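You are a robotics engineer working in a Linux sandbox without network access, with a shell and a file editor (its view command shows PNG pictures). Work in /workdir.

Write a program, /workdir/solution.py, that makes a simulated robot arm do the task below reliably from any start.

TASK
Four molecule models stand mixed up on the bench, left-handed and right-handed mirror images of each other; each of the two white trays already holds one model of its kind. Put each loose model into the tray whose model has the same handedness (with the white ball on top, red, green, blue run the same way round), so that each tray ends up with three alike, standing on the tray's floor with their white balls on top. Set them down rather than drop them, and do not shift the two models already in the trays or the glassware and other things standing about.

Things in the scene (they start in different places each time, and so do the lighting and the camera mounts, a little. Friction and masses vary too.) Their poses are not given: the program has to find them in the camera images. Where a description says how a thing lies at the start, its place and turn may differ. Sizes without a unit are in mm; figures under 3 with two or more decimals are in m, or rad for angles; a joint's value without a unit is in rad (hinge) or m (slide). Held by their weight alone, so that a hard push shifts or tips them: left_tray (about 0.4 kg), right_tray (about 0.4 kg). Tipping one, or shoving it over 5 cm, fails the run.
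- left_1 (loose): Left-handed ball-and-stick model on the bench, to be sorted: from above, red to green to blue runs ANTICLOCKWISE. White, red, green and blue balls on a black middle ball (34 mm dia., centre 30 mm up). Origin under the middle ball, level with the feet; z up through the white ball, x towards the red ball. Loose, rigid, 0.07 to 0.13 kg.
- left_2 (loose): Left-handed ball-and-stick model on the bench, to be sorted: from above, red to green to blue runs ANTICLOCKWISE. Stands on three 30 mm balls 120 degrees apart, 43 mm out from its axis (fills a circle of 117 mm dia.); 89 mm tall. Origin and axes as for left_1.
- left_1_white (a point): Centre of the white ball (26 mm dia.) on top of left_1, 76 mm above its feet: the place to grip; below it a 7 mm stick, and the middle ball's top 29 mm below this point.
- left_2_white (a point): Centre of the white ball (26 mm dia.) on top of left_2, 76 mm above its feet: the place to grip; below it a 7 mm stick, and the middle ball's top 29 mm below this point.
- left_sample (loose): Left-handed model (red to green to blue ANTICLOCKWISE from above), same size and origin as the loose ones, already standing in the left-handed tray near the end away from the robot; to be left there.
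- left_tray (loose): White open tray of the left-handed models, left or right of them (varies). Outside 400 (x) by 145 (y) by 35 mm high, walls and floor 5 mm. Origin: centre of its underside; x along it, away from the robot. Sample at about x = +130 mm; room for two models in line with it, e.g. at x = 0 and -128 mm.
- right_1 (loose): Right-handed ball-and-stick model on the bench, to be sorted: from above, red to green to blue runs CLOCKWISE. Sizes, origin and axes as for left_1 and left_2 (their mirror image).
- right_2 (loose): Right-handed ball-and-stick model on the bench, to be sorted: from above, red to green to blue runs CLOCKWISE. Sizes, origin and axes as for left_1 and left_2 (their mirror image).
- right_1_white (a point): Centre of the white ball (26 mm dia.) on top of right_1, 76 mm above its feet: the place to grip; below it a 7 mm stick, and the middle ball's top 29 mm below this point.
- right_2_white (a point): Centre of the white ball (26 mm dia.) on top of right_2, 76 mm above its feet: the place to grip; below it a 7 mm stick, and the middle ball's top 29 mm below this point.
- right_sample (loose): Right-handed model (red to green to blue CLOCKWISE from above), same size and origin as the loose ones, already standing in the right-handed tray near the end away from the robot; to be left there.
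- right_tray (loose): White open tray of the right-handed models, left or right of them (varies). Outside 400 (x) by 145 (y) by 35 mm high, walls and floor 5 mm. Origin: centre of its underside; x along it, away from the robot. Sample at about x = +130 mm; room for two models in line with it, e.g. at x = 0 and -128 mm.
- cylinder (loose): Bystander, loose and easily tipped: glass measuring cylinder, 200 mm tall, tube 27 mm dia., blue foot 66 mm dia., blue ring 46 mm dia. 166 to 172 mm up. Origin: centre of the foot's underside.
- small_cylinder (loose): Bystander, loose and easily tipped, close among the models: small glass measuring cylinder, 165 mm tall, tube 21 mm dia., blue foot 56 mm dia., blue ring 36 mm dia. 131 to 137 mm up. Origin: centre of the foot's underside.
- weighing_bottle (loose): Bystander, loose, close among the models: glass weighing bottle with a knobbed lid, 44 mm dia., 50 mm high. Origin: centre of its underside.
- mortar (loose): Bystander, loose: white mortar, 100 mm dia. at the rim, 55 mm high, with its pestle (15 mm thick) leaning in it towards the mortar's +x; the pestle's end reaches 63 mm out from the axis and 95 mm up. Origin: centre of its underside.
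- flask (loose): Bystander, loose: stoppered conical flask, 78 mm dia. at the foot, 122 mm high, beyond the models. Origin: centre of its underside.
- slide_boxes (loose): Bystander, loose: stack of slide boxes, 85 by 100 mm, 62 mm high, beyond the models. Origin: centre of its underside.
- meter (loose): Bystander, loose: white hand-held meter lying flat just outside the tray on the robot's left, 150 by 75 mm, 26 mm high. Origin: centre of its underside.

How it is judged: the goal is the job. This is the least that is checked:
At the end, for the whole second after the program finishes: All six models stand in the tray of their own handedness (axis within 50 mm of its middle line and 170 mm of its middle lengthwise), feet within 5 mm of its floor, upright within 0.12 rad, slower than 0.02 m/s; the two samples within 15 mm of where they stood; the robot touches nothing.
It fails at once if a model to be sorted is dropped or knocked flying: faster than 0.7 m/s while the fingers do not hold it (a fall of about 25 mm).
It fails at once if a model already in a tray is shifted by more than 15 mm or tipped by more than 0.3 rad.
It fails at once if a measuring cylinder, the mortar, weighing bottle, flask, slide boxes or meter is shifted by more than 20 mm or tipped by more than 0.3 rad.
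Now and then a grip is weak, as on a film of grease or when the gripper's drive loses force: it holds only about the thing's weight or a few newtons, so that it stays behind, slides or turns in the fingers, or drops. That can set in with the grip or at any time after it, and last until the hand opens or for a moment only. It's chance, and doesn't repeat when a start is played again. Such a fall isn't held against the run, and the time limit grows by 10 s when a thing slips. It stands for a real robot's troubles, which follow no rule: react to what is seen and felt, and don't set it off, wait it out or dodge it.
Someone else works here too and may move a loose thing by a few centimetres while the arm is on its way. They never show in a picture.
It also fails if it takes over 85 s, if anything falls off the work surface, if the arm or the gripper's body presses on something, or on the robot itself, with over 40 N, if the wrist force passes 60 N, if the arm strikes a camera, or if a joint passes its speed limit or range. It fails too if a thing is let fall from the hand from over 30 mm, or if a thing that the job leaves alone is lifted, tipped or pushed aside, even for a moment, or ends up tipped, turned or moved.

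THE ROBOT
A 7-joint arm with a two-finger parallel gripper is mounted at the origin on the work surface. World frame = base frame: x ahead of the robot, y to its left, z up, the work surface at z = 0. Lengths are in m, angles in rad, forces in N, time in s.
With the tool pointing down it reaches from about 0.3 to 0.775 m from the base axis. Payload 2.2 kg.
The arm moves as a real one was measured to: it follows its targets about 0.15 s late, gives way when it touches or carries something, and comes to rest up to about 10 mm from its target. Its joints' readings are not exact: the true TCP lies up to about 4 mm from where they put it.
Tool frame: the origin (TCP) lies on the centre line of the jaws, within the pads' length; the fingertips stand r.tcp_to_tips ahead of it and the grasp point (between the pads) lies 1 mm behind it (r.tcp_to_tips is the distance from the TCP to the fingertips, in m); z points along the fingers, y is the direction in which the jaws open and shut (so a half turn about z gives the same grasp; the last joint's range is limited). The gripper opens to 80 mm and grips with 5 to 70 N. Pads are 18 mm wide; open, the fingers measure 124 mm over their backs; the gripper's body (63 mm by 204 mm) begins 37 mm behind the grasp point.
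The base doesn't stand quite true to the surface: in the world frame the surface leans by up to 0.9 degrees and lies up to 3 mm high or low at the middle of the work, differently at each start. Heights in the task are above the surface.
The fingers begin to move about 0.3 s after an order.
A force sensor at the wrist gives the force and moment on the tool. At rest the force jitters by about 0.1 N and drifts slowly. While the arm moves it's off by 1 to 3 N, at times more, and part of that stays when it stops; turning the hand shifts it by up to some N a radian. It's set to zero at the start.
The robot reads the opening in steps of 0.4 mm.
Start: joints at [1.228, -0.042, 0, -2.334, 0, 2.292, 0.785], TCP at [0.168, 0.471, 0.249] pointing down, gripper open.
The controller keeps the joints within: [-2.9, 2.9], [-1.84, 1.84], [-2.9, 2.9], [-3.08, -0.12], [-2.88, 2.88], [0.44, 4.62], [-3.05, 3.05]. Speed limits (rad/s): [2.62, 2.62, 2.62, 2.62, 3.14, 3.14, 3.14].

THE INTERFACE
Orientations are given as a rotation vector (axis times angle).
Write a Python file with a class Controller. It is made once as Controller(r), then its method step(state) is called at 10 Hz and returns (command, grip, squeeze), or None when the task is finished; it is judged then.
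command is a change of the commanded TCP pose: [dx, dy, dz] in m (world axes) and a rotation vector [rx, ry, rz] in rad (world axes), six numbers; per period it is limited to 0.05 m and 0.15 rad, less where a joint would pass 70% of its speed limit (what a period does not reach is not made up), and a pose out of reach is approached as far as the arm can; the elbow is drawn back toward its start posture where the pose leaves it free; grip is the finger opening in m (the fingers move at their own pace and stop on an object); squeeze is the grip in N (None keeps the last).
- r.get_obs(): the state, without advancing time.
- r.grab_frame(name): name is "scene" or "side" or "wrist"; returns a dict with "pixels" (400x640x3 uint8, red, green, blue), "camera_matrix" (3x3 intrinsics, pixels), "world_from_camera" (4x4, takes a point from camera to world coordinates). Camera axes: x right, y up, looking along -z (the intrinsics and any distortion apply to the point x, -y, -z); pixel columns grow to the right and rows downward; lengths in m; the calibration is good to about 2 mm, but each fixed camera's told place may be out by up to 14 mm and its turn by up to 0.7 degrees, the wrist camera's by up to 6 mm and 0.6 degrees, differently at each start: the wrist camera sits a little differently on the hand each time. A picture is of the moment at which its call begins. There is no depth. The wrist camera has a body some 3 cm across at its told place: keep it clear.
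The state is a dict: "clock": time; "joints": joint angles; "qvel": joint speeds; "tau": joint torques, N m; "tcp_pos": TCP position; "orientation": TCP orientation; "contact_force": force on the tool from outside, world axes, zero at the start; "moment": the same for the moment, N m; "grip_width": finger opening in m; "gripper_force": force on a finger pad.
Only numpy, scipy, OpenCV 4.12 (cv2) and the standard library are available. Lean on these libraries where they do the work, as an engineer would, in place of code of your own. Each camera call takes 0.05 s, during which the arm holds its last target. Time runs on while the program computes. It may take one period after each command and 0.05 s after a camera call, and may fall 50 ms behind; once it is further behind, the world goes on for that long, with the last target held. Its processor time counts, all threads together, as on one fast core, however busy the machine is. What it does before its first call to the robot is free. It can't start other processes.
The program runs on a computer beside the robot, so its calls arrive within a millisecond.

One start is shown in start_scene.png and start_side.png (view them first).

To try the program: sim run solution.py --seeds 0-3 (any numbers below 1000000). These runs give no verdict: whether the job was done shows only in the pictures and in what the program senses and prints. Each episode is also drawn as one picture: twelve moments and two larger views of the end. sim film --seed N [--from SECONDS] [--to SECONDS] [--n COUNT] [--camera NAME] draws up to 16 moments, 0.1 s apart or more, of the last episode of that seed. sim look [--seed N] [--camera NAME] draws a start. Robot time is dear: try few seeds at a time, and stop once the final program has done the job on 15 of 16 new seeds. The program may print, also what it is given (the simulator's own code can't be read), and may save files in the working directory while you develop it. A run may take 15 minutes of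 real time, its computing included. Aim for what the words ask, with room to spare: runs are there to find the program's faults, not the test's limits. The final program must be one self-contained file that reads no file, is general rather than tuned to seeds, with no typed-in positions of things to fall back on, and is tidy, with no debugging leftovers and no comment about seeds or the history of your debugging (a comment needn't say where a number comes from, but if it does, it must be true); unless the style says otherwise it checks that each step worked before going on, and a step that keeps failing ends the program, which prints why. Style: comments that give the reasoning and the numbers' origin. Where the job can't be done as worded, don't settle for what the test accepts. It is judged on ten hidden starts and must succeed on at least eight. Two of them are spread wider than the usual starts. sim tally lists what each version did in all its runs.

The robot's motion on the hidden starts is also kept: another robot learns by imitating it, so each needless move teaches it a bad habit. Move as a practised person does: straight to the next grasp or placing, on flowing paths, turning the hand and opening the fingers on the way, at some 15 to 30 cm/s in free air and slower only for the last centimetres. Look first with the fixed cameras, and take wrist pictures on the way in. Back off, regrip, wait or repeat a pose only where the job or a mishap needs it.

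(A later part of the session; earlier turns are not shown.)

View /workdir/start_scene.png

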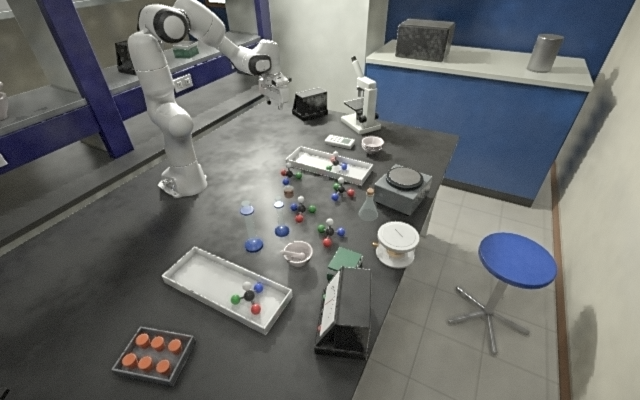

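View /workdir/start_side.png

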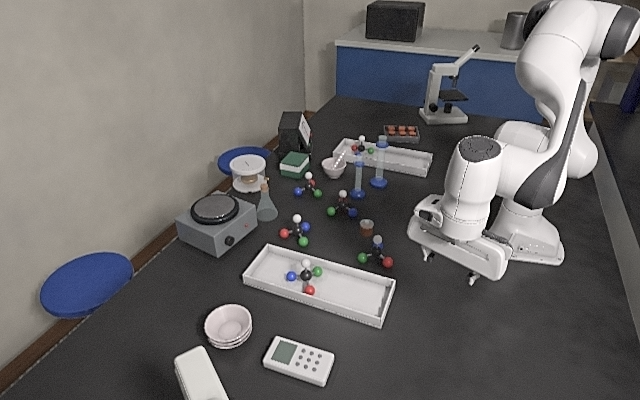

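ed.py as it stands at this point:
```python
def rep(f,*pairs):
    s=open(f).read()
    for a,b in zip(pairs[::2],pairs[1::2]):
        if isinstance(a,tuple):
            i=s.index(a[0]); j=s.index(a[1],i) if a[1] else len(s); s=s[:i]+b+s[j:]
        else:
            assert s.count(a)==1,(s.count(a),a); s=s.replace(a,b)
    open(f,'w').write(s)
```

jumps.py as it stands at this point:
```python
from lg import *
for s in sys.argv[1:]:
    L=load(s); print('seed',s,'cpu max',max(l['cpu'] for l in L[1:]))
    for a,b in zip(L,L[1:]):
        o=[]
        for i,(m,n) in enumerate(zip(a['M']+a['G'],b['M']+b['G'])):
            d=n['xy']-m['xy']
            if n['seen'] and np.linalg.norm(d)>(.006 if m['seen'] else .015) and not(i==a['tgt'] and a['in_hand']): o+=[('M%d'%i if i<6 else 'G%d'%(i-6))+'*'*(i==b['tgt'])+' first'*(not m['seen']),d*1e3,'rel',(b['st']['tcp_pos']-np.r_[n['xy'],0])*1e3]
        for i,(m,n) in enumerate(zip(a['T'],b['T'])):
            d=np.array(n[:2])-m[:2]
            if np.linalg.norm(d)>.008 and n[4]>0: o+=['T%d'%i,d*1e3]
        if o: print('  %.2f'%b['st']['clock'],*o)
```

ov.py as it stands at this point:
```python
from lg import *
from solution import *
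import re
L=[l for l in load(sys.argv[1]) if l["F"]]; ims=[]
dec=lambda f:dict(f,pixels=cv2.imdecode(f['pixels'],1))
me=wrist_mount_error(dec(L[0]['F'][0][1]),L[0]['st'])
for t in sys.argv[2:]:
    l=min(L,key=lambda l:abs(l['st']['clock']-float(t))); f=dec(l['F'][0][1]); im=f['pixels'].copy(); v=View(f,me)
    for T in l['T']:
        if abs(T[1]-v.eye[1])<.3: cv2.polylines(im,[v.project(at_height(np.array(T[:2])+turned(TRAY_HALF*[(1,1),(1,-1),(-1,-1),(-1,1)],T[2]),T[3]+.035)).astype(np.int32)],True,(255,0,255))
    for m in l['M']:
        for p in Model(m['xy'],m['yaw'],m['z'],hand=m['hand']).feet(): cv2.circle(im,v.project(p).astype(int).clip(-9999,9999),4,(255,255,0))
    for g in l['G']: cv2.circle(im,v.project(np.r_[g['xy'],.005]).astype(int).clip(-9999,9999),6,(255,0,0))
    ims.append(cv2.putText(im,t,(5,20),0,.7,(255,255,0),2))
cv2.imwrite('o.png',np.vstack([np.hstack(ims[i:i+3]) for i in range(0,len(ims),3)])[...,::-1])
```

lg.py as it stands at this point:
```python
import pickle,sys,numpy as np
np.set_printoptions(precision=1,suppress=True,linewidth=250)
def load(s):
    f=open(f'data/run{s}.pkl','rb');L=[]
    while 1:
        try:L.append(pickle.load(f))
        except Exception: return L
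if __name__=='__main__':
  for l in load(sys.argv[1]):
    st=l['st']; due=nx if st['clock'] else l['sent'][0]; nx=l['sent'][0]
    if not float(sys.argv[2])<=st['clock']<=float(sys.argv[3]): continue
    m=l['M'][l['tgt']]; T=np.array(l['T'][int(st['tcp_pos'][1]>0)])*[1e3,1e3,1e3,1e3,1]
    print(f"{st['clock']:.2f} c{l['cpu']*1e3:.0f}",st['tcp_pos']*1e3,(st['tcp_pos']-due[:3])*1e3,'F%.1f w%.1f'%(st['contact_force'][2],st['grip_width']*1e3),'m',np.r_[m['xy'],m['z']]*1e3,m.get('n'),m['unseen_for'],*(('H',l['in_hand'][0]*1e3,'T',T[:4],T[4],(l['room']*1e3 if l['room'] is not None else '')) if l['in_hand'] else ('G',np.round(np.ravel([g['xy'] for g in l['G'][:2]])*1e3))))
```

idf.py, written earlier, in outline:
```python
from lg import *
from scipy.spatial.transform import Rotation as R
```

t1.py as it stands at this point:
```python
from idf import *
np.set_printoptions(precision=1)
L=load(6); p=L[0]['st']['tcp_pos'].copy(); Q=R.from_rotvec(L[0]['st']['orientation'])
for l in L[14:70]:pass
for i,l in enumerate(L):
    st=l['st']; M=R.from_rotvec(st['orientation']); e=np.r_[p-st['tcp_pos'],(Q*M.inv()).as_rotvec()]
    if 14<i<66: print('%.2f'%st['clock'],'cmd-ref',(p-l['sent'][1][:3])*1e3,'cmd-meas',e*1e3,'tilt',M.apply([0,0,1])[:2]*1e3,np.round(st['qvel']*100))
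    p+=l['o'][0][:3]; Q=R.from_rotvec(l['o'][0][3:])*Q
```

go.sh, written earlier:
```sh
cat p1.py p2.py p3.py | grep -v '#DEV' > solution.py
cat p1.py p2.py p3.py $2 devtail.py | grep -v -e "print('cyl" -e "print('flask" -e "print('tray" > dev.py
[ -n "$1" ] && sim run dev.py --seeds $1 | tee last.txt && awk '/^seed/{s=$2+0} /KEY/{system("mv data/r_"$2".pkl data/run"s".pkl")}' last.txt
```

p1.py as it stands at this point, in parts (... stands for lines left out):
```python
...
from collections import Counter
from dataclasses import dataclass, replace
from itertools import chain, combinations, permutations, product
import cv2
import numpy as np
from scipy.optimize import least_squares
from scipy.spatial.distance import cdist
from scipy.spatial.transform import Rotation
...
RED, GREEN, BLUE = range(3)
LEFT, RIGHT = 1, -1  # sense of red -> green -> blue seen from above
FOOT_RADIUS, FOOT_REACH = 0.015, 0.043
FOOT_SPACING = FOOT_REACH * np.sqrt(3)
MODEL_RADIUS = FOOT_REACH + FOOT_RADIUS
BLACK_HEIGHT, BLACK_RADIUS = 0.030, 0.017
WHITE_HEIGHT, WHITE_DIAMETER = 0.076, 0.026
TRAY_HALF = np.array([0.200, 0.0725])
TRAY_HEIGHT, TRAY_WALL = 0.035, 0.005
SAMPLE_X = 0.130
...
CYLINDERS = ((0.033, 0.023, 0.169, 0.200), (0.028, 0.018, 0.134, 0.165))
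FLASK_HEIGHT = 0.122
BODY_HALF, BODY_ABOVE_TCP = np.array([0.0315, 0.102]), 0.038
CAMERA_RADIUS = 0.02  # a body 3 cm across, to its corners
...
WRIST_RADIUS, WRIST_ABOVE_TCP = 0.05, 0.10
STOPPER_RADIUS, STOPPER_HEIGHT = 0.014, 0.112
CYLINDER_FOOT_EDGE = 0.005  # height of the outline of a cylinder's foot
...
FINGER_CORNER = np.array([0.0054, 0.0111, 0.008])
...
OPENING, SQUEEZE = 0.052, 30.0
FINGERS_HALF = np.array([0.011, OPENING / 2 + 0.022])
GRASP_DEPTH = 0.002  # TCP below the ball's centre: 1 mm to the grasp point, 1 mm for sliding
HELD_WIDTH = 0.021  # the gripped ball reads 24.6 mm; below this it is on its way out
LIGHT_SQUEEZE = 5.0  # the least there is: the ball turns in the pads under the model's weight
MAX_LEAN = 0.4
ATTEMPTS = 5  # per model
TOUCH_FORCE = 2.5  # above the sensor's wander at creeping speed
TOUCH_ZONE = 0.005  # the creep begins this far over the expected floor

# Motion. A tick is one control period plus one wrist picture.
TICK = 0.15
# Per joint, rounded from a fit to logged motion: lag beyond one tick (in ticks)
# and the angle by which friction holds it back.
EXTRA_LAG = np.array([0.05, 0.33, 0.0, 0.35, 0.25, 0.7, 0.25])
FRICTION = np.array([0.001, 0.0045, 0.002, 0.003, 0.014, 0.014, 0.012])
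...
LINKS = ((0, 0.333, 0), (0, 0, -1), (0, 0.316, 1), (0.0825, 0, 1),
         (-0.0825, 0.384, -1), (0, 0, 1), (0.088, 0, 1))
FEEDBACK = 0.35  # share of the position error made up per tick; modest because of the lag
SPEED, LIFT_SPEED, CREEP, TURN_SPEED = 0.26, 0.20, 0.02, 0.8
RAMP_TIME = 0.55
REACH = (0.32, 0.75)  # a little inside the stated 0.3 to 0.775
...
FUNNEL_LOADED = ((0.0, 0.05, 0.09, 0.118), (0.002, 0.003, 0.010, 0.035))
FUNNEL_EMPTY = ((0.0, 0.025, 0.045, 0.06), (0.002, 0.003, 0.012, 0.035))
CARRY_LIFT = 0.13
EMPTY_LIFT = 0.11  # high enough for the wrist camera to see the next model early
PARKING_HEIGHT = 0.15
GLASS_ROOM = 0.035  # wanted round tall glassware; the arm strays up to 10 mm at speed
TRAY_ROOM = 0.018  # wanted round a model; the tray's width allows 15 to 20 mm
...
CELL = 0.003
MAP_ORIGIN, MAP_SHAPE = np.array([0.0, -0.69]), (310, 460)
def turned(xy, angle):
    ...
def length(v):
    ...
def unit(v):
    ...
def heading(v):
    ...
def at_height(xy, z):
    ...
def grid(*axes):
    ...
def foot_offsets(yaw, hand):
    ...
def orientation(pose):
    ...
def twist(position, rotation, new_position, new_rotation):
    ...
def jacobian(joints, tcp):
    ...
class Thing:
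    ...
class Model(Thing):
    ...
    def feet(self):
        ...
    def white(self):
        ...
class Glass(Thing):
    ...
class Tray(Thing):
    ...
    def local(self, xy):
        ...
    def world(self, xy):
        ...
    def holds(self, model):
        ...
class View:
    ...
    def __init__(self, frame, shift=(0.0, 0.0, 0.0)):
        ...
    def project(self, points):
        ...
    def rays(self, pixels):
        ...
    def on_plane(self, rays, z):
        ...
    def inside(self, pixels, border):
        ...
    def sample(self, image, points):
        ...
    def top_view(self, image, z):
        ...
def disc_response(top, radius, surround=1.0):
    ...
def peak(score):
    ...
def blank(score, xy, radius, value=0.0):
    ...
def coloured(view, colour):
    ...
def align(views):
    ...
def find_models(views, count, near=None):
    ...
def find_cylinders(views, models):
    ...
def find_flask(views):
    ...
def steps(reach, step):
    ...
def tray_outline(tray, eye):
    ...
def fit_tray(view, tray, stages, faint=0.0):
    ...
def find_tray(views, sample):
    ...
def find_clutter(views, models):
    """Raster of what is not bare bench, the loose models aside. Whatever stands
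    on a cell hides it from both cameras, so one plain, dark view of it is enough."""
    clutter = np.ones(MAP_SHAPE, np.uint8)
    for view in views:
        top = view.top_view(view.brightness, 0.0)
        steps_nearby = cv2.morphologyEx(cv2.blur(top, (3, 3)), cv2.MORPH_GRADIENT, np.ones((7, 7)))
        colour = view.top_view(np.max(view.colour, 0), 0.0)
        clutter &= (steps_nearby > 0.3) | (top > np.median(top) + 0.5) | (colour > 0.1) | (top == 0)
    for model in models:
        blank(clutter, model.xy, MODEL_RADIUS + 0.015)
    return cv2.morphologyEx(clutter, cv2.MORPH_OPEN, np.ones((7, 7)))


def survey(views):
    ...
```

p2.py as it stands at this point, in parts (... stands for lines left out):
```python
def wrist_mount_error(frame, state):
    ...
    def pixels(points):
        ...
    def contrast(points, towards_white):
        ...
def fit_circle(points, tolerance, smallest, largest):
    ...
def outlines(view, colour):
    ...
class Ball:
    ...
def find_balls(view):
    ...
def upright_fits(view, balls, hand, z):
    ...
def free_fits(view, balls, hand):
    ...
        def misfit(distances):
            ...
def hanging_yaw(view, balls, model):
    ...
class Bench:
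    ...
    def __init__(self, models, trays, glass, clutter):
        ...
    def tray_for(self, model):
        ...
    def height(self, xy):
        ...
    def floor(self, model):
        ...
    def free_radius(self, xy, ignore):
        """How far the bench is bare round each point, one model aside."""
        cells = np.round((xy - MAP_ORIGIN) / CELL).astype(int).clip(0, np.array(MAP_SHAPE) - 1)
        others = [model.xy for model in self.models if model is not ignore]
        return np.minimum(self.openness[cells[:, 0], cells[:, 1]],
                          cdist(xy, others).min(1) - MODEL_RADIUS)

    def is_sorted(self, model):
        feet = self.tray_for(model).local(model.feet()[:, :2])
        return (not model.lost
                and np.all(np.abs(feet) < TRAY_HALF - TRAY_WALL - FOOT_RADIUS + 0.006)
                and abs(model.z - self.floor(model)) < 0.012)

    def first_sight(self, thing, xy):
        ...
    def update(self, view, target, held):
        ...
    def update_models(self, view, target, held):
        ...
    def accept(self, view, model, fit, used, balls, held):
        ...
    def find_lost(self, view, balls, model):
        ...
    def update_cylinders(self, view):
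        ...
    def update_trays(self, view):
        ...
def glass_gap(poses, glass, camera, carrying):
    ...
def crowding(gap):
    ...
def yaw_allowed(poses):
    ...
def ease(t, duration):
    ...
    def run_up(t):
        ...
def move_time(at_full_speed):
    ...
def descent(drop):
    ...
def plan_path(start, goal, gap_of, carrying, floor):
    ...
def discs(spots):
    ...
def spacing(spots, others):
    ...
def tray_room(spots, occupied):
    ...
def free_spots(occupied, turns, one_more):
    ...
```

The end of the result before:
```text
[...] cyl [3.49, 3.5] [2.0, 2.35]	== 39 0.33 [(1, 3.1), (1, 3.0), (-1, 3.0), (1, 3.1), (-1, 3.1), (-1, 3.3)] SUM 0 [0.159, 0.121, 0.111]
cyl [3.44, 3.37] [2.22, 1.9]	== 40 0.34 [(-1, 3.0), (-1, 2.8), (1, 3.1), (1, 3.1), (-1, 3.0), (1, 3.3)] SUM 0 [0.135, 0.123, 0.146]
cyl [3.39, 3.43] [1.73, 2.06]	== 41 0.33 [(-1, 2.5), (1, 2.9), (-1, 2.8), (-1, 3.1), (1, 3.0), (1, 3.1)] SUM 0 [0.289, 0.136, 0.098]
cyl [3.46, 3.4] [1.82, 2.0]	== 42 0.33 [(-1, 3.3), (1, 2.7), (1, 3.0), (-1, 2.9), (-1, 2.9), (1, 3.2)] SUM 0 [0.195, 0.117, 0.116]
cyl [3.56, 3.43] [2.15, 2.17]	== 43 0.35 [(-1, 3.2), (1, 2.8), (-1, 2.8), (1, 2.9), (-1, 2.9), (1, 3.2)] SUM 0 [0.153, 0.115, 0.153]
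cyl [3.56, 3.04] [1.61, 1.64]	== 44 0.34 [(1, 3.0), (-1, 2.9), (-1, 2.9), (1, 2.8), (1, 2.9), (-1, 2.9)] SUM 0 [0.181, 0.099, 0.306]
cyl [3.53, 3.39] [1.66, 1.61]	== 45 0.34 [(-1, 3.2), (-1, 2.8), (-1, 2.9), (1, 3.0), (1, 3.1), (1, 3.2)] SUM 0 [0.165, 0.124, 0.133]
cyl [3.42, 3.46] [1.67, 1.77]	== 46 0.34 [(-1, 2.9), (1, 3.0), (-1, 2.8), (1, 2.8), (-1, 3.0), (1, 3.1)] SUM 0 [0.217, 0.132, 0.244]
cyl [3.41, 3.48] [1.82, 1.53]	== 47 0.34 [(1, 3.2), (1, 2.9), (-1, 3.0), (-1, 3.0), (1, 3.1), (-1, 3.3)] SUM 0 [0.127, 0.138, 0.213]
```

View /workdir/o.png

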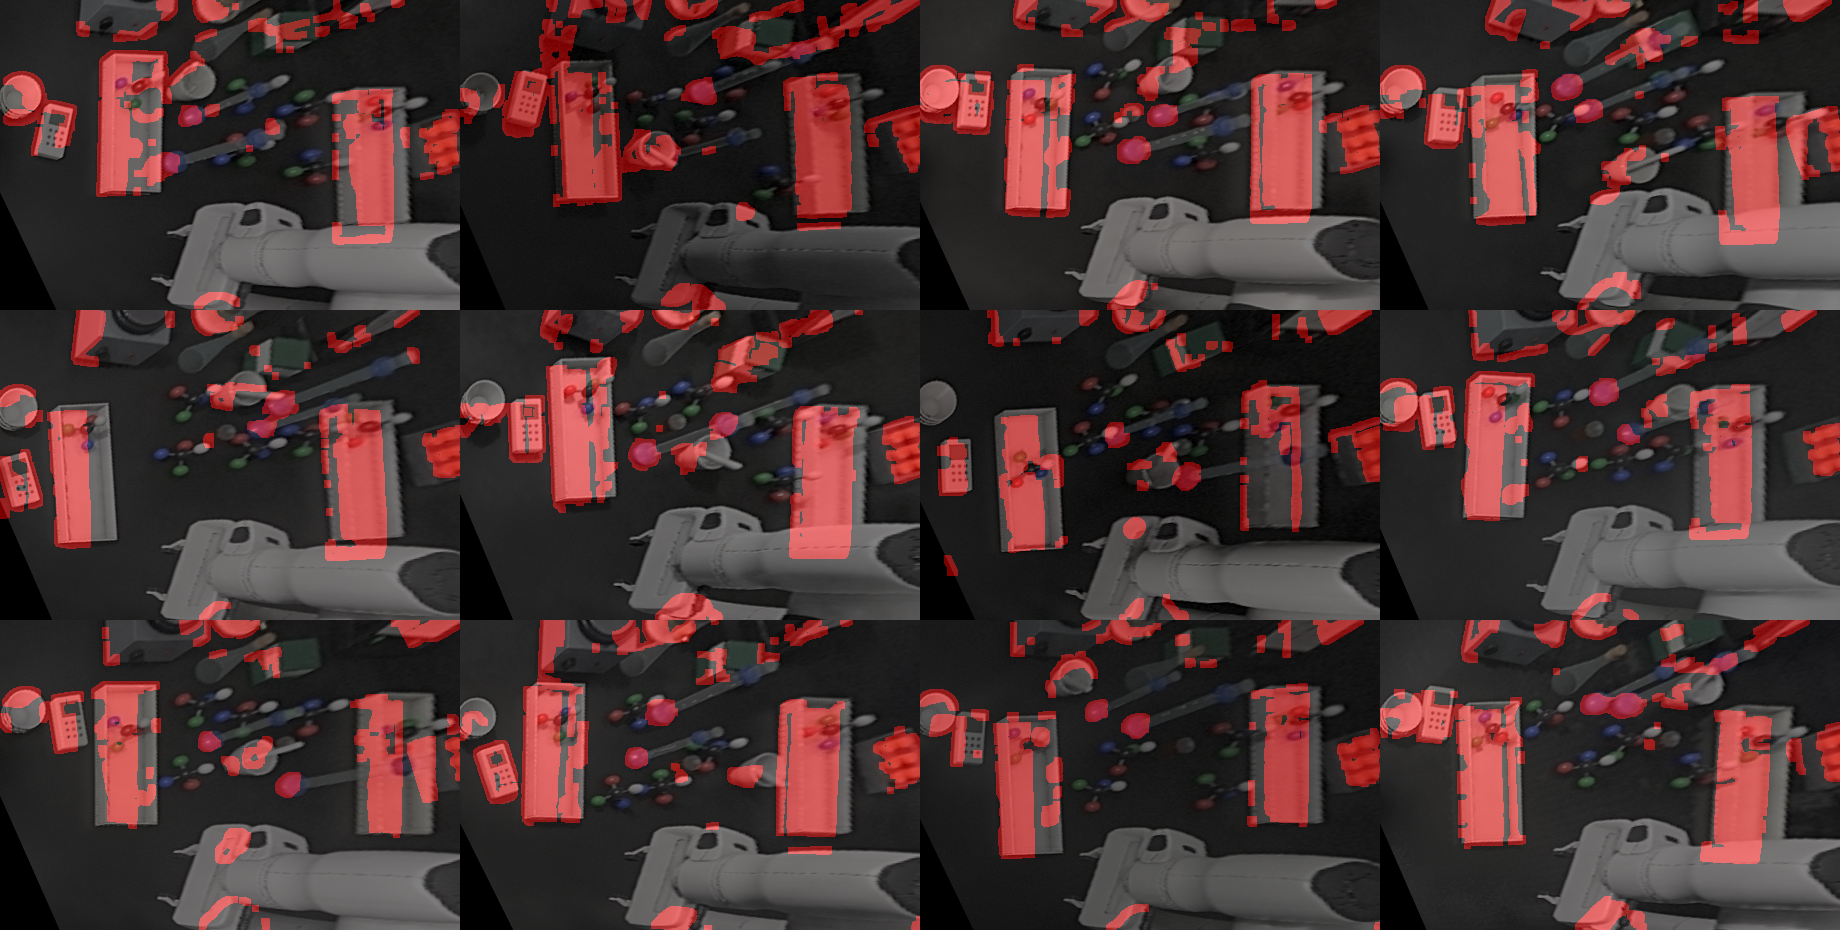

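```bash
cd /workdir; python3 - <<'E'
from ed import rep
rep('p1.py',"(steps_nearby > 0.3)","(steps_nearby > 0.16)","(colour > 0.1)","(colour > 0.07)","cv2.MORPH_OPEN, np.ones((7, 7))","cv2.MORPH_OPEN, np.ones((5, 5))","MODEL_RADIUS + 0.015)","MODEL_RADIUS + 0.012)",
"TOUCH_ZONE = ","BUMP_FORCE = 15.0  # in free air the sensor reads up to about 6 N\nTOUCH_ZONE = ")
rep('p2.py',("        others = [model.xy for","    def is_sorted"),'''        gaps = [self.openness[cells[:, 0], cells[:, 1]]]
        gaps += [length(xy - model.xy) - MODEL_RADIUS for model in self.models if model is not ignore]
        gaps += [length((np.abs(tray.local(xy)) - TRAY_HALF).clip(0)) for tray in self.trays]
        return np.min(gaps, 0)

''')
E
python3 ts.py 0 12 >/dev/null; sed -i 's/\[y<.17, True, st\[.tcp_pos.\]\[2\]>.10, False\]/[y<.17 and st["tcp_pos"][2]>.15, False]/' h_drop.py; bash go.sh 7-8 h_drop.py | grep -v -e KEY -e spot
```

View /workdir/o.png

```text
seed 7: ran (33.07 s, 0.32 s of it while the program computed)
  peaks (forces smoothed over 0.04 s; joint_speed as a share of its limit): {'wrist_N': 9.55, 'joint_speed': 0.37}
  printed:
    0.00 plan [0.441 0.177 0.074 1.228 0.   ] 18 top 0.248 gap 0.156
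    3.87 plan [ 0.367 -0.341  0.087  1.403  0.   ] 26 top 0.234 gap 0.079
    DROP 6.2667
    7.0 s, trouble with a model: it slipped out of the fingers
      found 7.8667 [ 0.369 -0.332] 0.0029098416269824874 None
    7.87 plan [ 0.467 -0.008  0.075  1.771  0.   ] 18 top 0.188 gap 0.035
    11.32 plan [ 0.456 -0.366  0.085  1.771  0.   ] 23 top 0.207 gap 0.035
    15.82 plan [ 0.497 -0.173  0.076  1.825  0.   ] 14 top 0.179 gap 0.029
    18.67 plan [0.503 0.354 0.091 1.651 0.   ] 29 top 0.234 gap 0.027
    23.92 plan [0.635 0.163 0.074 1.659 0.   ] 15 top 0.188 gap 0.082
    26.92 plan [0.397 0.341 0.092 1.659 0.   ] 20 top 0.237 gap 0.079
    All models stand in their trays.
    END 1 [ 0.082 -0.001] 0.0011 98
    END -1 [-0.006  0.011] 0.0008 0
    END 1 [-0.028 -0.013] 0.0008 98
    END -1 [-0.109 -0.011] 0.0006 0
    END 1 [-0.113  0.021] -0.0014 98
    END -1 [0.129 0.001] 0.0015 19
seed 8: ran (62.66 s, 0.46 s of it while the program computed)
  peaks (forces smoothed over 0.04 s; joint_speed as a share of its limit): {'wrist_N': 10.59, 'joint_speed': 0.51}; upsets: ['left_1 was moved 16 mm at 2.3 s']
  printed:
    0.00 plan [0.462 0.156 0.074 1.478 0.   ] 19 top 0.248 gap 0.037
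    4.04 plan [ 0.361 -0.409  0.084  2.002  0.   ] 30 top 0.324 gap 0.039
    DROP 7.2583
    8.0 s, trouble with a model: it slipped out of the fingers
    8.86 plan [ 0.381 -0.431  0.2    2.024  0.   ] 5 top 0.193 gap 0.159
      found 9.6083 [ 0.401 -0.448] 0.011695354029301518 [-0.916 -0.17  -0.362]
    9.61 plan [ 0.399 -0.449  0.085  2.024  0.   ] 10 top 0.193 gap 0.163
    12.16 plan [ 0.12  -0.44   0.092  2.024  0.   ] 19 top 0.237 gap 0.173
    12.8 s, trouble with a model: it slipped out of the fingers
      found 13.6083 [ 0.401 -0.449] 0.010634036935135142 [-0.914 -0.174 -0.367]
    13.61 plan [ 0.4   -0.45   0.084  2.024  0.   ] 8 top 0.15 gap 0.174
    15.86 plan [ 0.12  -0.44   0.093  2.024  0.   ] 19 top 0.237 gap 0.174
    16.6 s, trouble with a model: it slipped out of the fingers
      found 17.4583 [ 0.396 -0.456] 0.011629929682038964 [-0.849 -0.384 -0.362]
    17.46 plan [ 0.394 -0.457  0.085  2.024  0.   ] 9 top 0.179 gap 0.18
    19.86 plan [ 0.12  -0.46   0.093  2.024  0.   ] 19 top 0.237 gap 0.183
      laid 24.2083 [ 0.13  -0.466] 0.006686238285453422 [-0.843 -0.395 -0.365]
    24.21 plan [ 0.091 -0.484  0.022  0.438 -0.4  ] 20 top 0.153 gap 0.3
    30.66 plan [ 0.44  -0.421  0.092  0.787  0.   ] 19 top 0.237 gap 0.148
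    34.41 plan [ 0.625 -0.172  0.077  0.556  0.   ] 16 top 0.191 gap 0.042
    37.71 plan [0.477 0.333 0.083 0.731 0.   ] 26 top 0.323 gap 0.048
    42.51 plan [ 0.618  0.018  0.08  -0.125 -0.   ] 19 top 0.187 gap 0.016
    46.26 plan [ 0.389  0.351  0.086 -0.998 -0.   ] 25 top 0.324 gap 0.006
    50.91 plan [0.651 0.136 0.08  0.245 0.   ] 18 top 0.189 gap 0.035
    54.66 plan [ 0.358 -0.441  0.09   0.769  0.   ] 32 top 0.291 gap 0.032
    All models stand in their trays.
    END 1 [ 0.085 -0.001] 0.0005 19
    END -1 [-0.024  0.003] 0.0009 125
    END -1 [-0.107  0.026] 0.003 60
    END 1 [-0.099 -0.012] 0.0006 0
    END 1 [-0.016  0.005] 0.002 0
    END -1 [0.07  0.007] 0.0018 57
seed 7 drawn, picture: /workdir/pics/film_64_7.png
seed 8 drawn, picture: /workdir/pics/film_64_8.png
2 run
```

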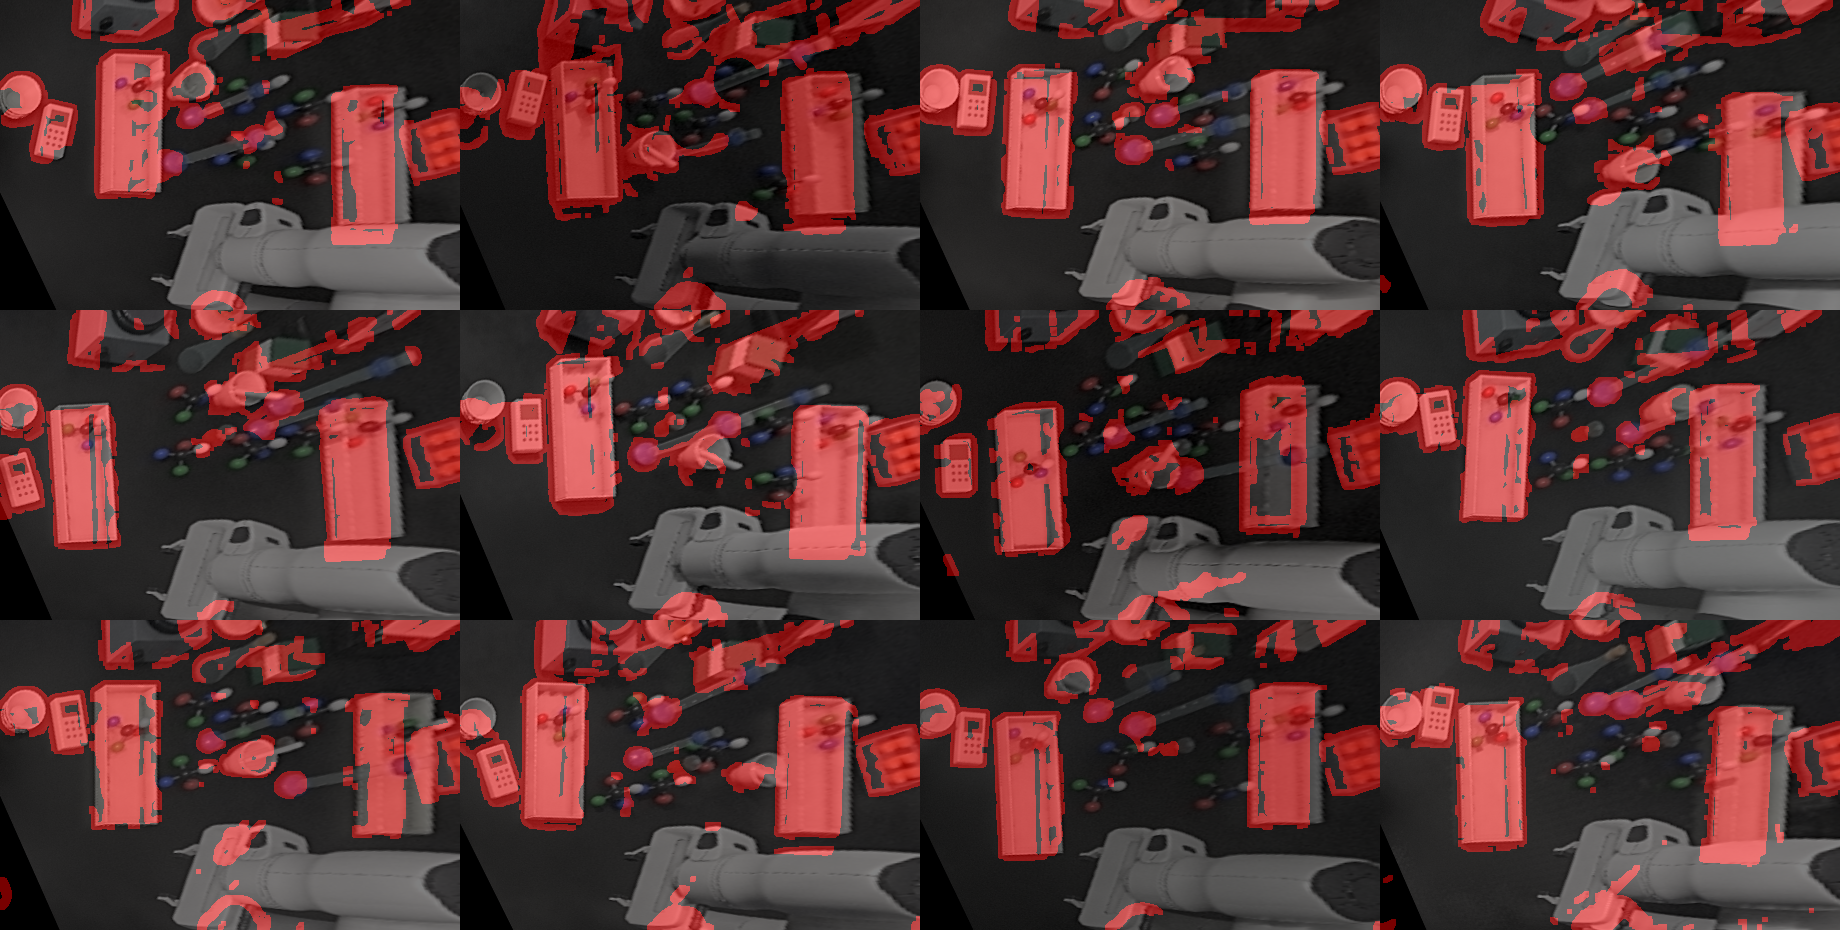

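```bash
cd /workdir; python3 jumps.py 7 8; python3 ov.py 8 30.6 44.3 44.8 46.1 49.2 49.5 50.6 51.6 51.9; python3 lg.py 8 44.4 52.3
```

View /workdir/o.png

```text
seed 7 cpu max 0.07368620800000025
  1.02 T1 [  7.4 -12.4]
seed 8 cpu max 0.1099405819999999
  1.04 M4* first [-5.9 24.2] rel [-255.8  259.8  245.6] T1 [-3.7 12.3]
  2.39 M4* [ 9.1 12.8] rel [-37.4  13.1 181.3]
  5.76 M1 first [  8.9 -14.6] rel [-243.8  248.3  313. ]
  9.61 M4* [ 37.5 -53.2] rel [-16.4  28.1 184.6]
  17.46 M4* [-9.7 -9.6] rel [-11.8  26.  192.6]
  24.21 M4* [ 9.1 -8.3] rel [ -7.8   7.3 100.2]
  34.41 M4 [ 7.2 -1. ] rel [ -1.5   3.8 109.9]
  34.56 M4 [ 6.9 -6. ] rel [ -9.8  11.4 109.7]
  42.51 M1 [5.5 8.3] rel [ -2.4  -0.5 103.4]
  50.76 M2* [0.5 8.9] rel [ 2.6 -5.6 90.9]
  51.06 M2 [6.6 3.4] rel [ -6.5  -6.  103.5]
  60.41 M3* [7.7 0.7] rel [ -2.7   1.3 107.1]
  60.56 M3* [12.6  1.5] rel [-16.    1.9 107. ]
44.46 c19 [635.9  87.1 172.5] [ 2.9 11.9  6.6] F-1.7 w52.2 m [618.3  15.5   6.5] 2 0 G [ 427. -159.  557.   75.]
44.61 c23 [625.5  52.1 151. ] [-0.3 11.   7.3] F1.5 w52.2 m [618.2  15.1   5.8] 3 0 G [ 427. -159.  558.   74.]
44.76 c22 [614.   29.9 128.3] [-6.   9.1  7.1] F1.5 w52.2 m [618.2  15.1   5.3] 3 0 G [ 427. -159.  558.   74.]
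44.91 c18 [609.9  23.1 109.6] [-8.4  7.9  6. ] F-0.5 w52.2 m [618.3  15.3   4.9] 3 0 G [ 427. -159.  558.   74.]
45.06 c20 [610.4  23.   98.2] [-7.8  7.9  6.6] F0.1 w52.2 m [618.3  15.3   4.7] 3 0 G [ 427. -159.  558.   74.]
45.21 c20 [612.1  22.6  91.4] [-6.2  7.3  7.7] F-0.2 w52.2 m [618.3  15.2   4.7] 3 0 G [ 427. -159.  558.   74.]
45.36 c20 [614.3  20.6  86.5] [-4.   5.3  7.6] F-0.7 w52.2 m [618.3  15.2   4.6] 3 0 G [ 427. -159.  558.   74.]
45.51 c15 [616.5  17.5  83.5] [-1.8  2.3  4.8] F0.2 w52.2 m [618.3  15.2   4.5] 3 0 G [ 427. -159.  558.   74.]
45.66 c20 [618.2  15.6  81.5] [-0.   0.4  2.9] F-0.1 w52.2 m [618.2  15.2   4.4] 3 0 G [ 427. -159.  558.   74.]
45.81 c17 [619.3  15.   79.4] [ 1.  -0.2  0.9] F0.5 w52.2 m [618.2  15.3   4.4] 3 0 G [ 427. -159.  558.   74.]
45.96 c19 [619.8  15.2  78.1] [ 1.6 -0.  -0.5] F0.4 w45.7 m [618.2  15.3   4.3] 3 0 G [ 427. -159.  558.   74.]
46.11 c21 [620.   15.6  77.6] [ 1.7  0.4 -1. ] F-0.1 w31.4 m [618.2  15.3   4.1] 3 0 G [ 427. -159.  558.   74.]
46.26 c74 [620.1  15.8  77.6] [ 1.8  0.5 -1. ] F0.3 w24.6 m [618.1  15.2   4.4] 3 0 H [-2.2  1.2 73.2] T [507.2 342.2   0.    3.4] 26.0 [113.8  19.4  21.8]
46.41 c18 [620.1  15.7  77.7] [ 1.9  0.5 -0.9] F-0.0 w24.6 m [618.3  15.2   4.6] 3 0 H [-2.1  1.3 73. ] T [507.2 342.2   0.    3.4] 26.0 [22.2 19.5 26.3]
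46.56 c21 [620.5  16.5  78.3] [ 2.3  1.3 -2. ] F-0.9 w24.6 m [618.7  16.1   5.4] 3 0 H [-2.   1.3 72.9] T [507.2 342.2   0.    3.4] 26.0 [22.2 19.5 26.3]
46.71 c18 [621.   18.9  86.8] [ 2.8  3.7 -4.4] F-2.6 w24.6 m [618.9  18.6  14.3] 3 0 H [-1.8  1.3 72.6] T [507.2 342.2   0.    3.4] 26.0 [22.2 19.5 26.3]
46.86 c19 [622.3  22.5 114.1] [4.1 7.2 0.1] F-1.6 w24.6 m [620.5  22.4  41.8] 3 0 H [-1.5  1.3 72.3] T [507.2 342.2   0.    3.4] 26.0 [22.2 19.5 26.3]
47.01 c22 [622.4  25.9 153.4] [ 4.2 10.5 10. ] F0.3 w24.6 m [621.   25.8  80.6] 3 0 H [-1.5  1.5 72.8] T [507.2 342.2   0.    3.4] 26.0 [22.2 19.5 26.3]
47.16 c25 [618.8  27.2 189.7] [ 0.7 11.8 16.6] F1.9 w24.6 m [617.6  27.5 116.7] 3 0 H [-1.9  1.3 73. ] T [507.2 342.2   0.    3.4] 26.0 [22.2 19.5 26.3]
47.31 c23 [615.2  27.4 219.3] [-2.9 11.9 16.2] F0.1 w24.6 m [614.1  27.5 146.2] 2 0 H [-2.2  1.4 73. ] T [507.2 342.2   0.    3.4] 26.0 [22.2 19.5 26.3]
47.46 c26 [611.5  29.9 244.8] [-6.  11.4 11.7] F-0.2 w24.6 m [610.5  29.9 171.7] 2 0 H [-2.2  1.4 73. ] T [507.2 342.2   0.    3.4] 26.0 [22.2 19.5 26.3]
47.61 c24 [608.   44.7 271.3] [-5.8 11.1  8.3] F-2.1 w24.6 m [607.   44.8 198.3] 2 0 H [-2.2  1.4 73. ] T [507.2 342.2   0.    3.4] 26.0 [22.2 19.5 26.3]
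47.76 c40 [600.7  76.9 298.1] [-4.6 13.6  5.8] F-0.5 w24.6 m [599.5  77.3 225. ] 2 0 H [-2.2  1.5 73. ] T [507.2 342.2   0.    3.4] 26.0 [22.2 19.5 26.3]
47.91 c35 [589.1 115.9 319.1] [-3.7 16.6  5.4] F1.5 w24.6 m [587.9 116.6 246.1] 2 0 H [-2.3  1.2 73. ] T [504.2 343.2   0.    2.7] 23.08 [22.2 19.5 28.4]
48.06 c33 [576.6 150.8 330.4] [-1.3 16.6  7.3] F-1.0 w24.6 m [575.3 151.4 257.3] 2 0 H [-2.5  1.3 73. ] T [504.2 343.2   0.    2.7] 30.14 [22.2 19.5 28.4]
48.21 c30 [563.8 182.  332.6] [ 3.7 14.2  8.7] F0.9 w24.6 m [562.6 182.5 259.6] 2 0 H [-2.5  1.3 73. ] T [503.2 343.2   0.    2.7] 30.12 [22.2 19.5 28.8]
48.36 c29 [543.6 212.9 326.8] [ 3.6 13.   7.5] F0.5 w24.6 m [541.8 213.1 253.8] 2 0 H [-2.3  1.2 73. ] T [503.2 344.2  -5.    2.7] 34.12 [22.2 19.5 29.7]
48.51 c30 [519.6 244.7 312.9] [ 2.1 14.2  5.7] F2.1 w24.6 m [517.6 244.9 239.9] 2 0 H [-2.3  1.2 73. ] T [503.2 344.2  -5.    2.7] 38.11 [22.2 19.5 29.7]
48.66 c29 [493.1 275.9 290.9] [ 0.4 16.   3.9] F-2.2 w24.6 m [491.3 276.3 217.9] 2 0 H [-2.4  1.2 73. ] T [503.2 344.2  -5.    2.7] 31.1 [22.2 19.5 29.7]
48.81 c31 [463.8 303.7 264.7] [-1.9 15.9  4.9] F-0.4 w24.6 m [462.1 304.3 191.6] 2 0 H [-2.6  1.4 73. ] T [503.2 344.2  -5.    2.7] 28.1 [22.2 19.5 29.7]
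48.96 c23 [432.6 326.9 238.2] [-4.4 13.   8. ] F0.3 w24.6 m [431.4 327.6 165.2] 2 0 H [-2.7  1.3 73. ] T [504.2 344.2  -5.    2.7] 31.09 [22.2 19.5 28.7]
49.11 c22 [404.4 346.8 208.5] [-5.  10.6  8.3] F-1.6 w24.6 m [403.2 346.7 135.9] 3 0 H [-2.3  1.8 72.5] T [504.2 344.2  -5.    2.7] 12.08 [22.2 19.5 28.7]
49.26 c23 [387.3 360.  177.6] [-4.6 10.6  7.4] F-1.3 w24.6 m [386.3 360.4 105. ] 2 0 H [-2.4  1.3 72.6] T [504.2 344.2  -5.    2.7] 9.06 [22.2 19.5 28.7]
49.41 c23 [382.3 364.2 149.3] [-4.4 10.7  7.9] F-1.5 w24.6 m [381.  364.5  76.8] 2 0 H [-2.   1.3 72.6] T [504.2 344.2  -5.    2.7] 7.05 [22.2 19.5 28.7]
49.56 c20 [384.5 361.4 126.2] [-2.2  7.9  7. ] F-2.8 w24.6 m [382.9 361.7  53.7] 2 0 H [-1.7  1.2 72.6] T [504.2 344.2  -5.    2.7] 7.04 [22.2 19.5 28.7]
49.71 c20 [386.2 358.9 110.4] [-0.3  5.1  6.1] F-3.1 w24.6 m [384.3 359.2  37.8] 2 0 H [-1.5  1.2 72.6] T [504.2 344.2  -5.    2.7] 7.04 [22.2 19.5 28.7]
49.86 c16 [385.9 359.  100.8] [-0.4  5.   6.5] F-1.3 w24.6 m [384.  359.4  28.2] 2 0 H [-1.5  1.3 72.6] T [504.2 344.2  -5.    2.7] 7.04 [22.2 19.5 28.7]
50.01 c15 [385.4 359.1  94.6] [-0.7  4.9  6.8] F-1.6 w24.6 m [383.6 359.4  22.1] 2 0 H [-1.5  1.3 72.6] T [504.2 344.2  -5.    2.7] 7.04 [22.2 19.5 28.7]
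50.16 c17 [385.3 358.3  90.4] [-0.8  4.1  5.3] F-0.6 w24.6 m [383.5 358.5  17.9] 2 0 H [-1.5  1.2 72.6] T [504.2 344.2  -5.    2.7] 7.04 [22.2 19.5 28.7]
50.31 c14 [385.7 357.4  86.1] [-0.5  3.2  4. ] F-0.2 w24.6 m [383.8 357.8  13.5] 2 0 H [-1.5  1.3 72.6] T [504.2 344.2  -5.    2.7] 7.04 [22.2 19.5 28.7]
50.46 c15 [386.  357.3  82.5] [-0.1  3.   3.4] F4.6 w24.6 m [384.3 357.5  10. ] 2 0 G [ 427. -159.  554.   76.]
50.61 c16 [386.2 357.4  82.5] [0.  3.2 6.4] F4.9 w24.6 m [384.5 357.7  10. ] 2 0 G [ 427. -159.  554.   76.]
50.76 c13 [387.6 361.   90.9] [ 1.5  6.8 -9.9] F-2.1 w24.6 m [385.  366.6  10. ] 2 0 G [ 427. -159.  554.   76.]
50.91 c30 [388.8 364.6 102.5] [ 2.6 10.4  1.8] F0.8 w31.0 m [650.7 136.1   6. ] 2 18 G [ 427. -159.  554.   76.]
51.06 c19 [388.8 364.3 103.5] [ 2.6 10.   2.7] F-0.1 w45.4 m [650.7 136.1   6. ] 2 19 G [ 427. -159.  554.   76.]
51.21 c19 [387.7 359.2 103.3] [1.6 5.  0.6] F-1.7 w51.8 m [650.7 136.1   6. ] 2 20 G [ 427. -159.  554.   76.]
51.36 c18 [390.6 356.4 115.9] [1.1 3.  1.5] F-1.5 w52.2 m [650.7 136.1   6. ] 2 21 G [ 427. -159.  554.   76.]
51.51 c26 [404.2 356.7 145.1] [-0.4  7.7  7.8] F-0.1 w52.2 m [650.7 136.1   6. ] 2 22 G [ 427. -159.  554.   76.]
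51.66 c26 [429.1 352.2 178. ] [-3.  12.3 14.6] F1.7 w52.2 m [650.7 136.1   6. ] 2 23 G [ 427. -159.  554.   76.]
51.81 c33 [459.3 338.2 198.6] [-4.2 11.5 16.6] F-0.1 w52.2 m [650.7 136.1   6. ] 2 24 G [ 427. -159.  554.   76.]
51.96 c29 [486.8 317.4 202.4] [-6.5  6.3 13.6] F0.8 w52.2 m [650.7 136.1   6. ] 2 25 G [ 427. -159.  554.   76.]
52.11 c32 [514.7 298.8 196.2] [-6.6  5.6  7.1] F-0.6 w52.2 m [650.7 136.1   6. ] 2 26 G [ 427. -159.  554.   76.]
52.26 c33 [542.6 281.2 192.8] [-4.7  8.1  3.7] F1.6 w52.2 m [650.7 136.1   6. ] 2 27 G [ 427. -159.  554.   76.]
```

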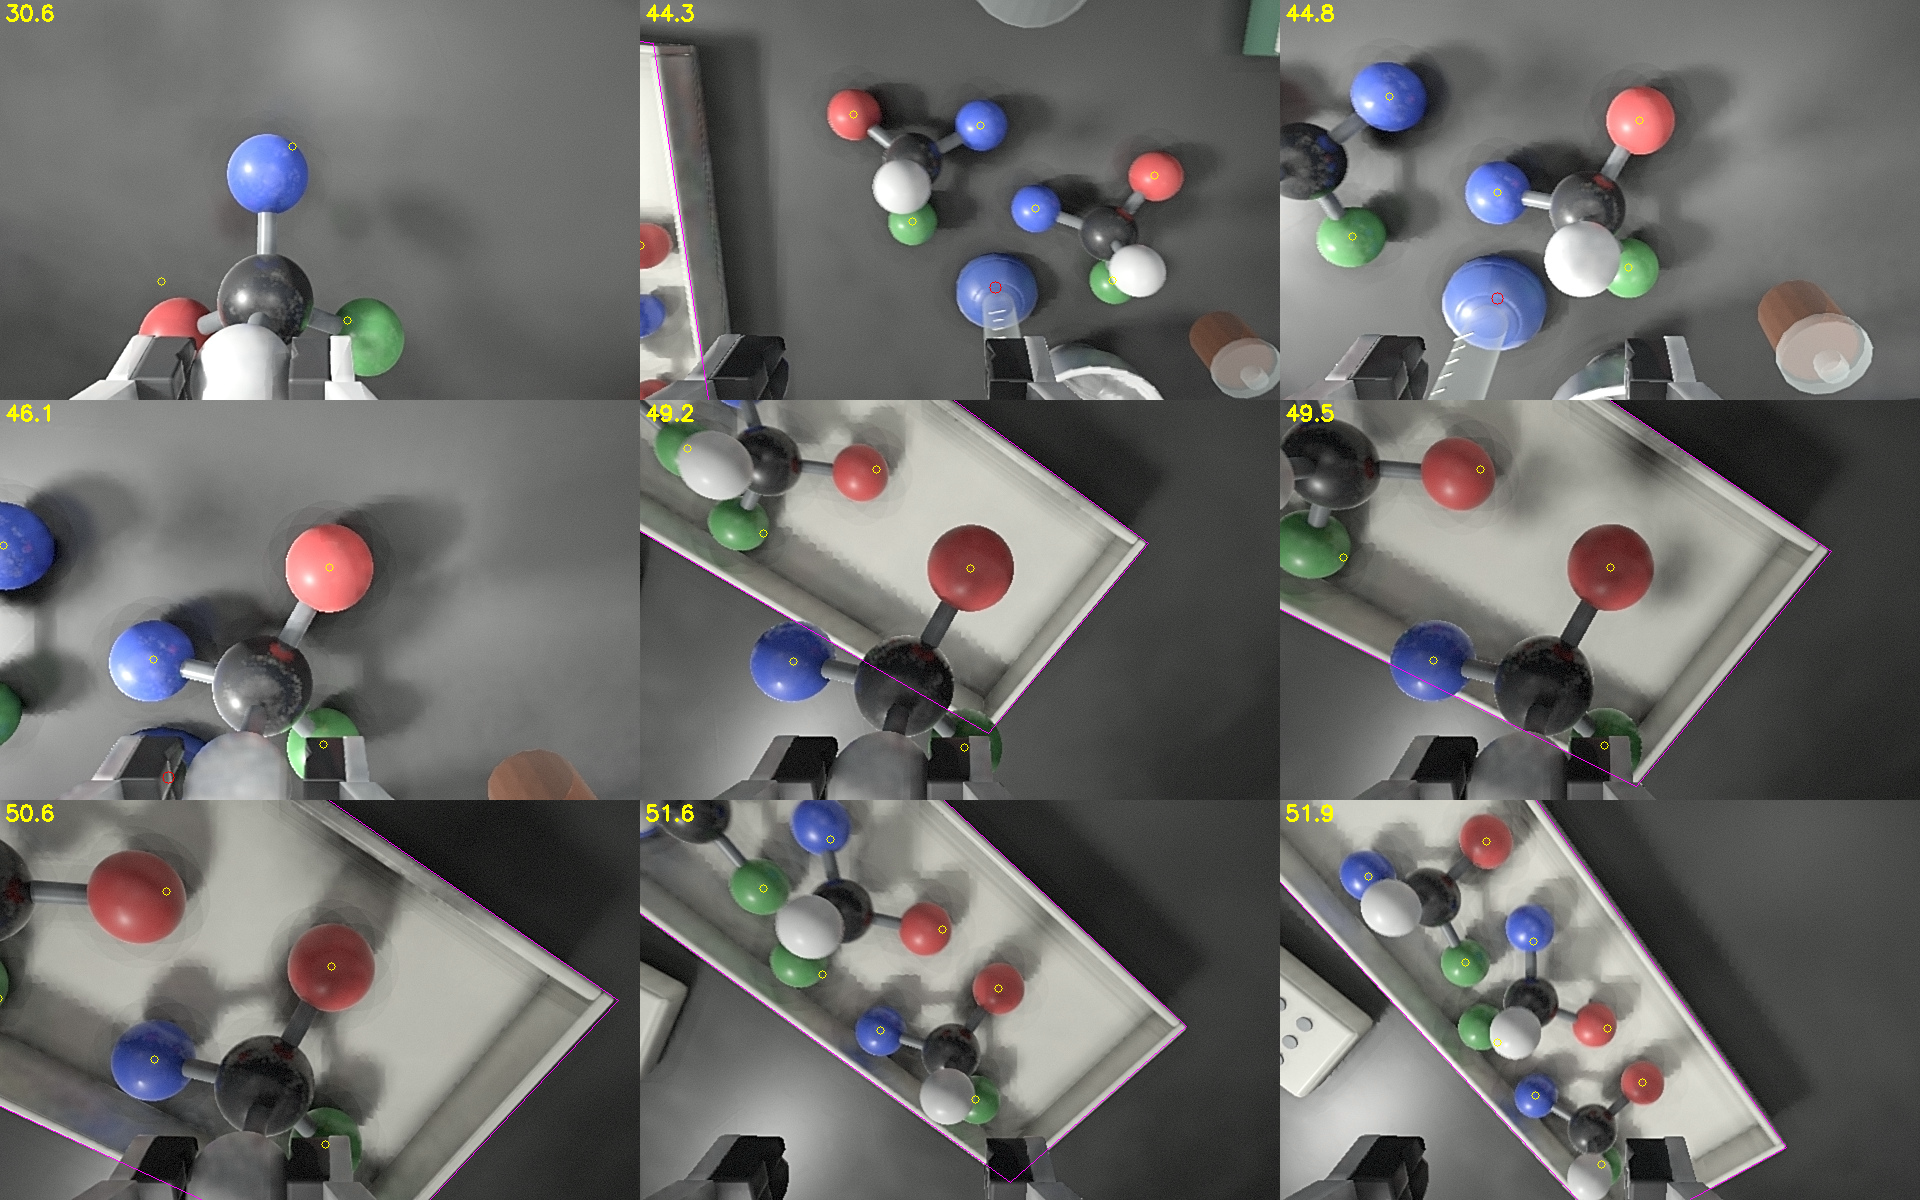

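```bash
cd /workdir; cat > t1.py <<'E'
from idf import *
np.set_printoptions(precision=0)
for s in sys.argv[1:]:
  L=load(s); p=L[0]['st']['tcp_pos'].copy(); Q=R.from_rotvec(L[0]['st']['orientation']); print('seed',s)
  for i,l in enumerate(L[:-1]):
    st=l['st']; M=R.from_rotvec(st['orientation']); e=np.r_[p-st['tcp_pos'],(Q*M.inv()).as_rotvec()]
    if .04<st['grip_width']<.05 and l['o'][1]==0 or s=='8' and 26.5<st['clock']<31.5 and i%2: print('%.2f'%st['clock'],e*1e3,np.round(st['joints']*100), l['o'][0]*1e3)
    p+=l['o'][0][:3]; Q=R.from_rotvec(l['o'][0][3:])*Q
E
python3 t1.py 8 4 1 7
```

```text
seed 8
3.74 [  3.   1.  -0.  13. -21.   6.] [  68.   35.  -25. -237.   21.  269.  -44.] [0. 0. 0. 0. 0. 0.]
12.01 [  6. -33. -22. -38.  -2.  16.] [ -58.   54.  -26. -202.   24.  253. -226.] [0. 0. 0. 0. 0. 0.]
15.71 [  7. -33. -23. -35. -11.  18.] [ -73.   53.  -11. -202.   10.  254. -215.] [0. 0. 0. 0. 0. 0.]
19.71 [  7. -33. -23. -32. -14.  41.] [ -81.   53.   -5. -201.    4.  253. -212.] [0. 0. 0. 0. 0. 0.]
26.61 [  5. -31. -46. -13. -10. -56.] [-134.   32.  -13. -232.   60.  238. -166.] [  1.  -2. -15.   0.  -3.  -5.]
26.91 [  5. -39. -37. -32.  -9.   9.] [-138.   40.   -8. -232.   68.  245. -167.] [ 0. -3. -9. -4. -3.  7.]
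27.21 [  5. -38. -32. -29.  -9.  24.] [-141.   46.   -4. -228.   69.  249. -170.] [ 0. -0. -2.  8.  1.  9.]
27.51 [  3. -35. -26. -26.   2.  28.] [-144.   50.   -1. -225.   69.  249. -171.] [-1. -1. -1. -4.  3.  3.]
27.81 [  1. -33. -25. -28.  16.  33.] [-146.   51.    0. -224.   69.  250. -171.] [-1.  0. -0. -2.  5.  3.]
28.11 [  1. -32. -24. -22.  22.  32.] [-147.   51.    2. -224.   68.  251. -171.] [0. 0. 0. 0. 0. 0.]
28.41 [  1. -31. -24. -18.  19.  20.] [-149.   51.    3. -224.   67.  252. -171.] [ -2.  -1.   4.  -9.  18. -10.]
28.71 [  0. -28. -13. -33.  61.   0.] [-150.   51.    4. -224.   65.  253. -171.] [  3.   6.  13. -12.  34.  -8.]
29.01 [  9. -14.   6. -38.  85.   2.] [-149.   48.    5. -227.   59.  257. -163.] [  7.   7.  16. -15.  40.  -1.]
29.31 [  2. -15.   2. -47.  97.   5.] [-142.   36.    4. -236.   49.  260. -147.] [  4.   3.  12. -21.  44.   1.]
29.61 [  3. -23.  -4. -54.  90.   6.] [-134.   25.   -1. -243.   34.  262. -129.] [  5.   1.  10. -18.  39.   2.]
29.91 [  4. -23.  -8. -34.  66.  10.] [-126.   19.   -5. -246.   16.  263. -110.] [ 2. -0.  2. -2. 15.  1.]
30.21 [  0. -30. -15. -22.  36.  10.] [-122.   16.   -7. -248.    5.  263.  -99.] [ 0. -3. -1. -4. -4. -0.]
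30.51 [  3. -34. -17. -24.  23.  13.] [-122.   16.   -7. -248.    3.  263.  -97.] [ 1. -2. -0. -3.  0.  1.]
30.81 [  2. -30. -15.  -1.  30.  15.] [-122.   16.   -7. -247.    3.  263.  -97.] [ 1.  8. 14. 18.  5. -2.]
31.11 [  8. -14.  20.  24.  26. -12.] [-122.   15.   -7. -246.    2.  260.  -96.] [ 21.   8.  35.   1.  -9. -29.]
31.41 [ 38.  -8.  20.   7.  19. -20.] [-119.    0.   -5. -244.    2.  243.  -87.] [ 42.   6.  13.  -8. -10. -12.]
37.41 [ 12. -30. -24. -21.  -5.  39.] [ -37.   64.   10. -183.  -10.  246.    4.] [0. 0. 0. 0. 0. 0.]
45.96 [  9. -25. -22.  21.  15.  32.] [  10.   58.   -7. -195.    7.  253.   90.] [0. 0. 0. 0. 0. 0.]
54.36 [ 12. -24. -24.  14.  -8.  31.] [  15.   69.    6. -173.   -6.  241.   78.] [0. 0. 0. 0. 0. 0.]
seed 4
3.68 [  6.   1.  -4.   6. -19.   9.] [  59.   37.  -25. -231.   21.  265.  -27.] [0. 0. 0. 0. 0. 0.]
15.38 [  7.  -5.  -4.  -7. -25.  20.] [ -23.   50.  -14. -205.   14.  254.  232.] [0. 0. 0. 0. 0. 0.]
22.73 [  5.  -3.  -4. -17. -27.  -7.] [ -21.   33.   11. -235.   -7.  267.  201.] [0. 0. 0. 0. 0. 0.]
30.98 [  7.  -1.  -5.  -8. -31.   9.] [  18.   69.    0. -172.    1.  240.  206.] [0. 0. 0. 0. 0. 0.]
seed 1
4.73 [  8.  -1.  -3.  10. -24.  14.] [  24.   42.  -23. -223.   19.  261.  148.] [0. 0. 0. 0. 0. 0.]
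11.93 [  5.  -4.  -2.   6. -20.   9.] [ -43.   20.  -11. -261.    5.  280.  120.] [0. 0. 0. 0. 0. 0.]
19.13 [  8.  -2.  -4.  22. -28.   2.] [ -22.   76.    4. -160.   -6.  234.  129.] [0. 0. 0. 0. 0. 0.]
27.31 [  7.   3.  -4.  36. -20.  12.] [  30.   58.   -7. -193.    5.  249.  265.] [0. 0. 0. 0. 0. 0.]
seed 7
3.57 [  3.   0.  -3.  10. -19.   8.] [  67.   29.  -26. -246.   20.  273.  -21.] [0. 0. 0. 0. 0. 0.]
11.02 [  6.  -1.  -4.  13. -20.   7.] [   4.   27.   -5. -250.    2.  275. -102.] [0. 0. 0. 0. 0. 0.]
18.37 [  6.  -2.  -4. -12. -15.   0.] [ -32.   38.   -1. -229.    1.  267. -139.] [0. 0. 0. 0. 0. 0.]
26.62 [  6.   2.  -5.   9. -20.   3.] [  20.   64.    6. -180.   -5.  243.  -58.] [0. 0. 0. 0. 0. 0.]
```

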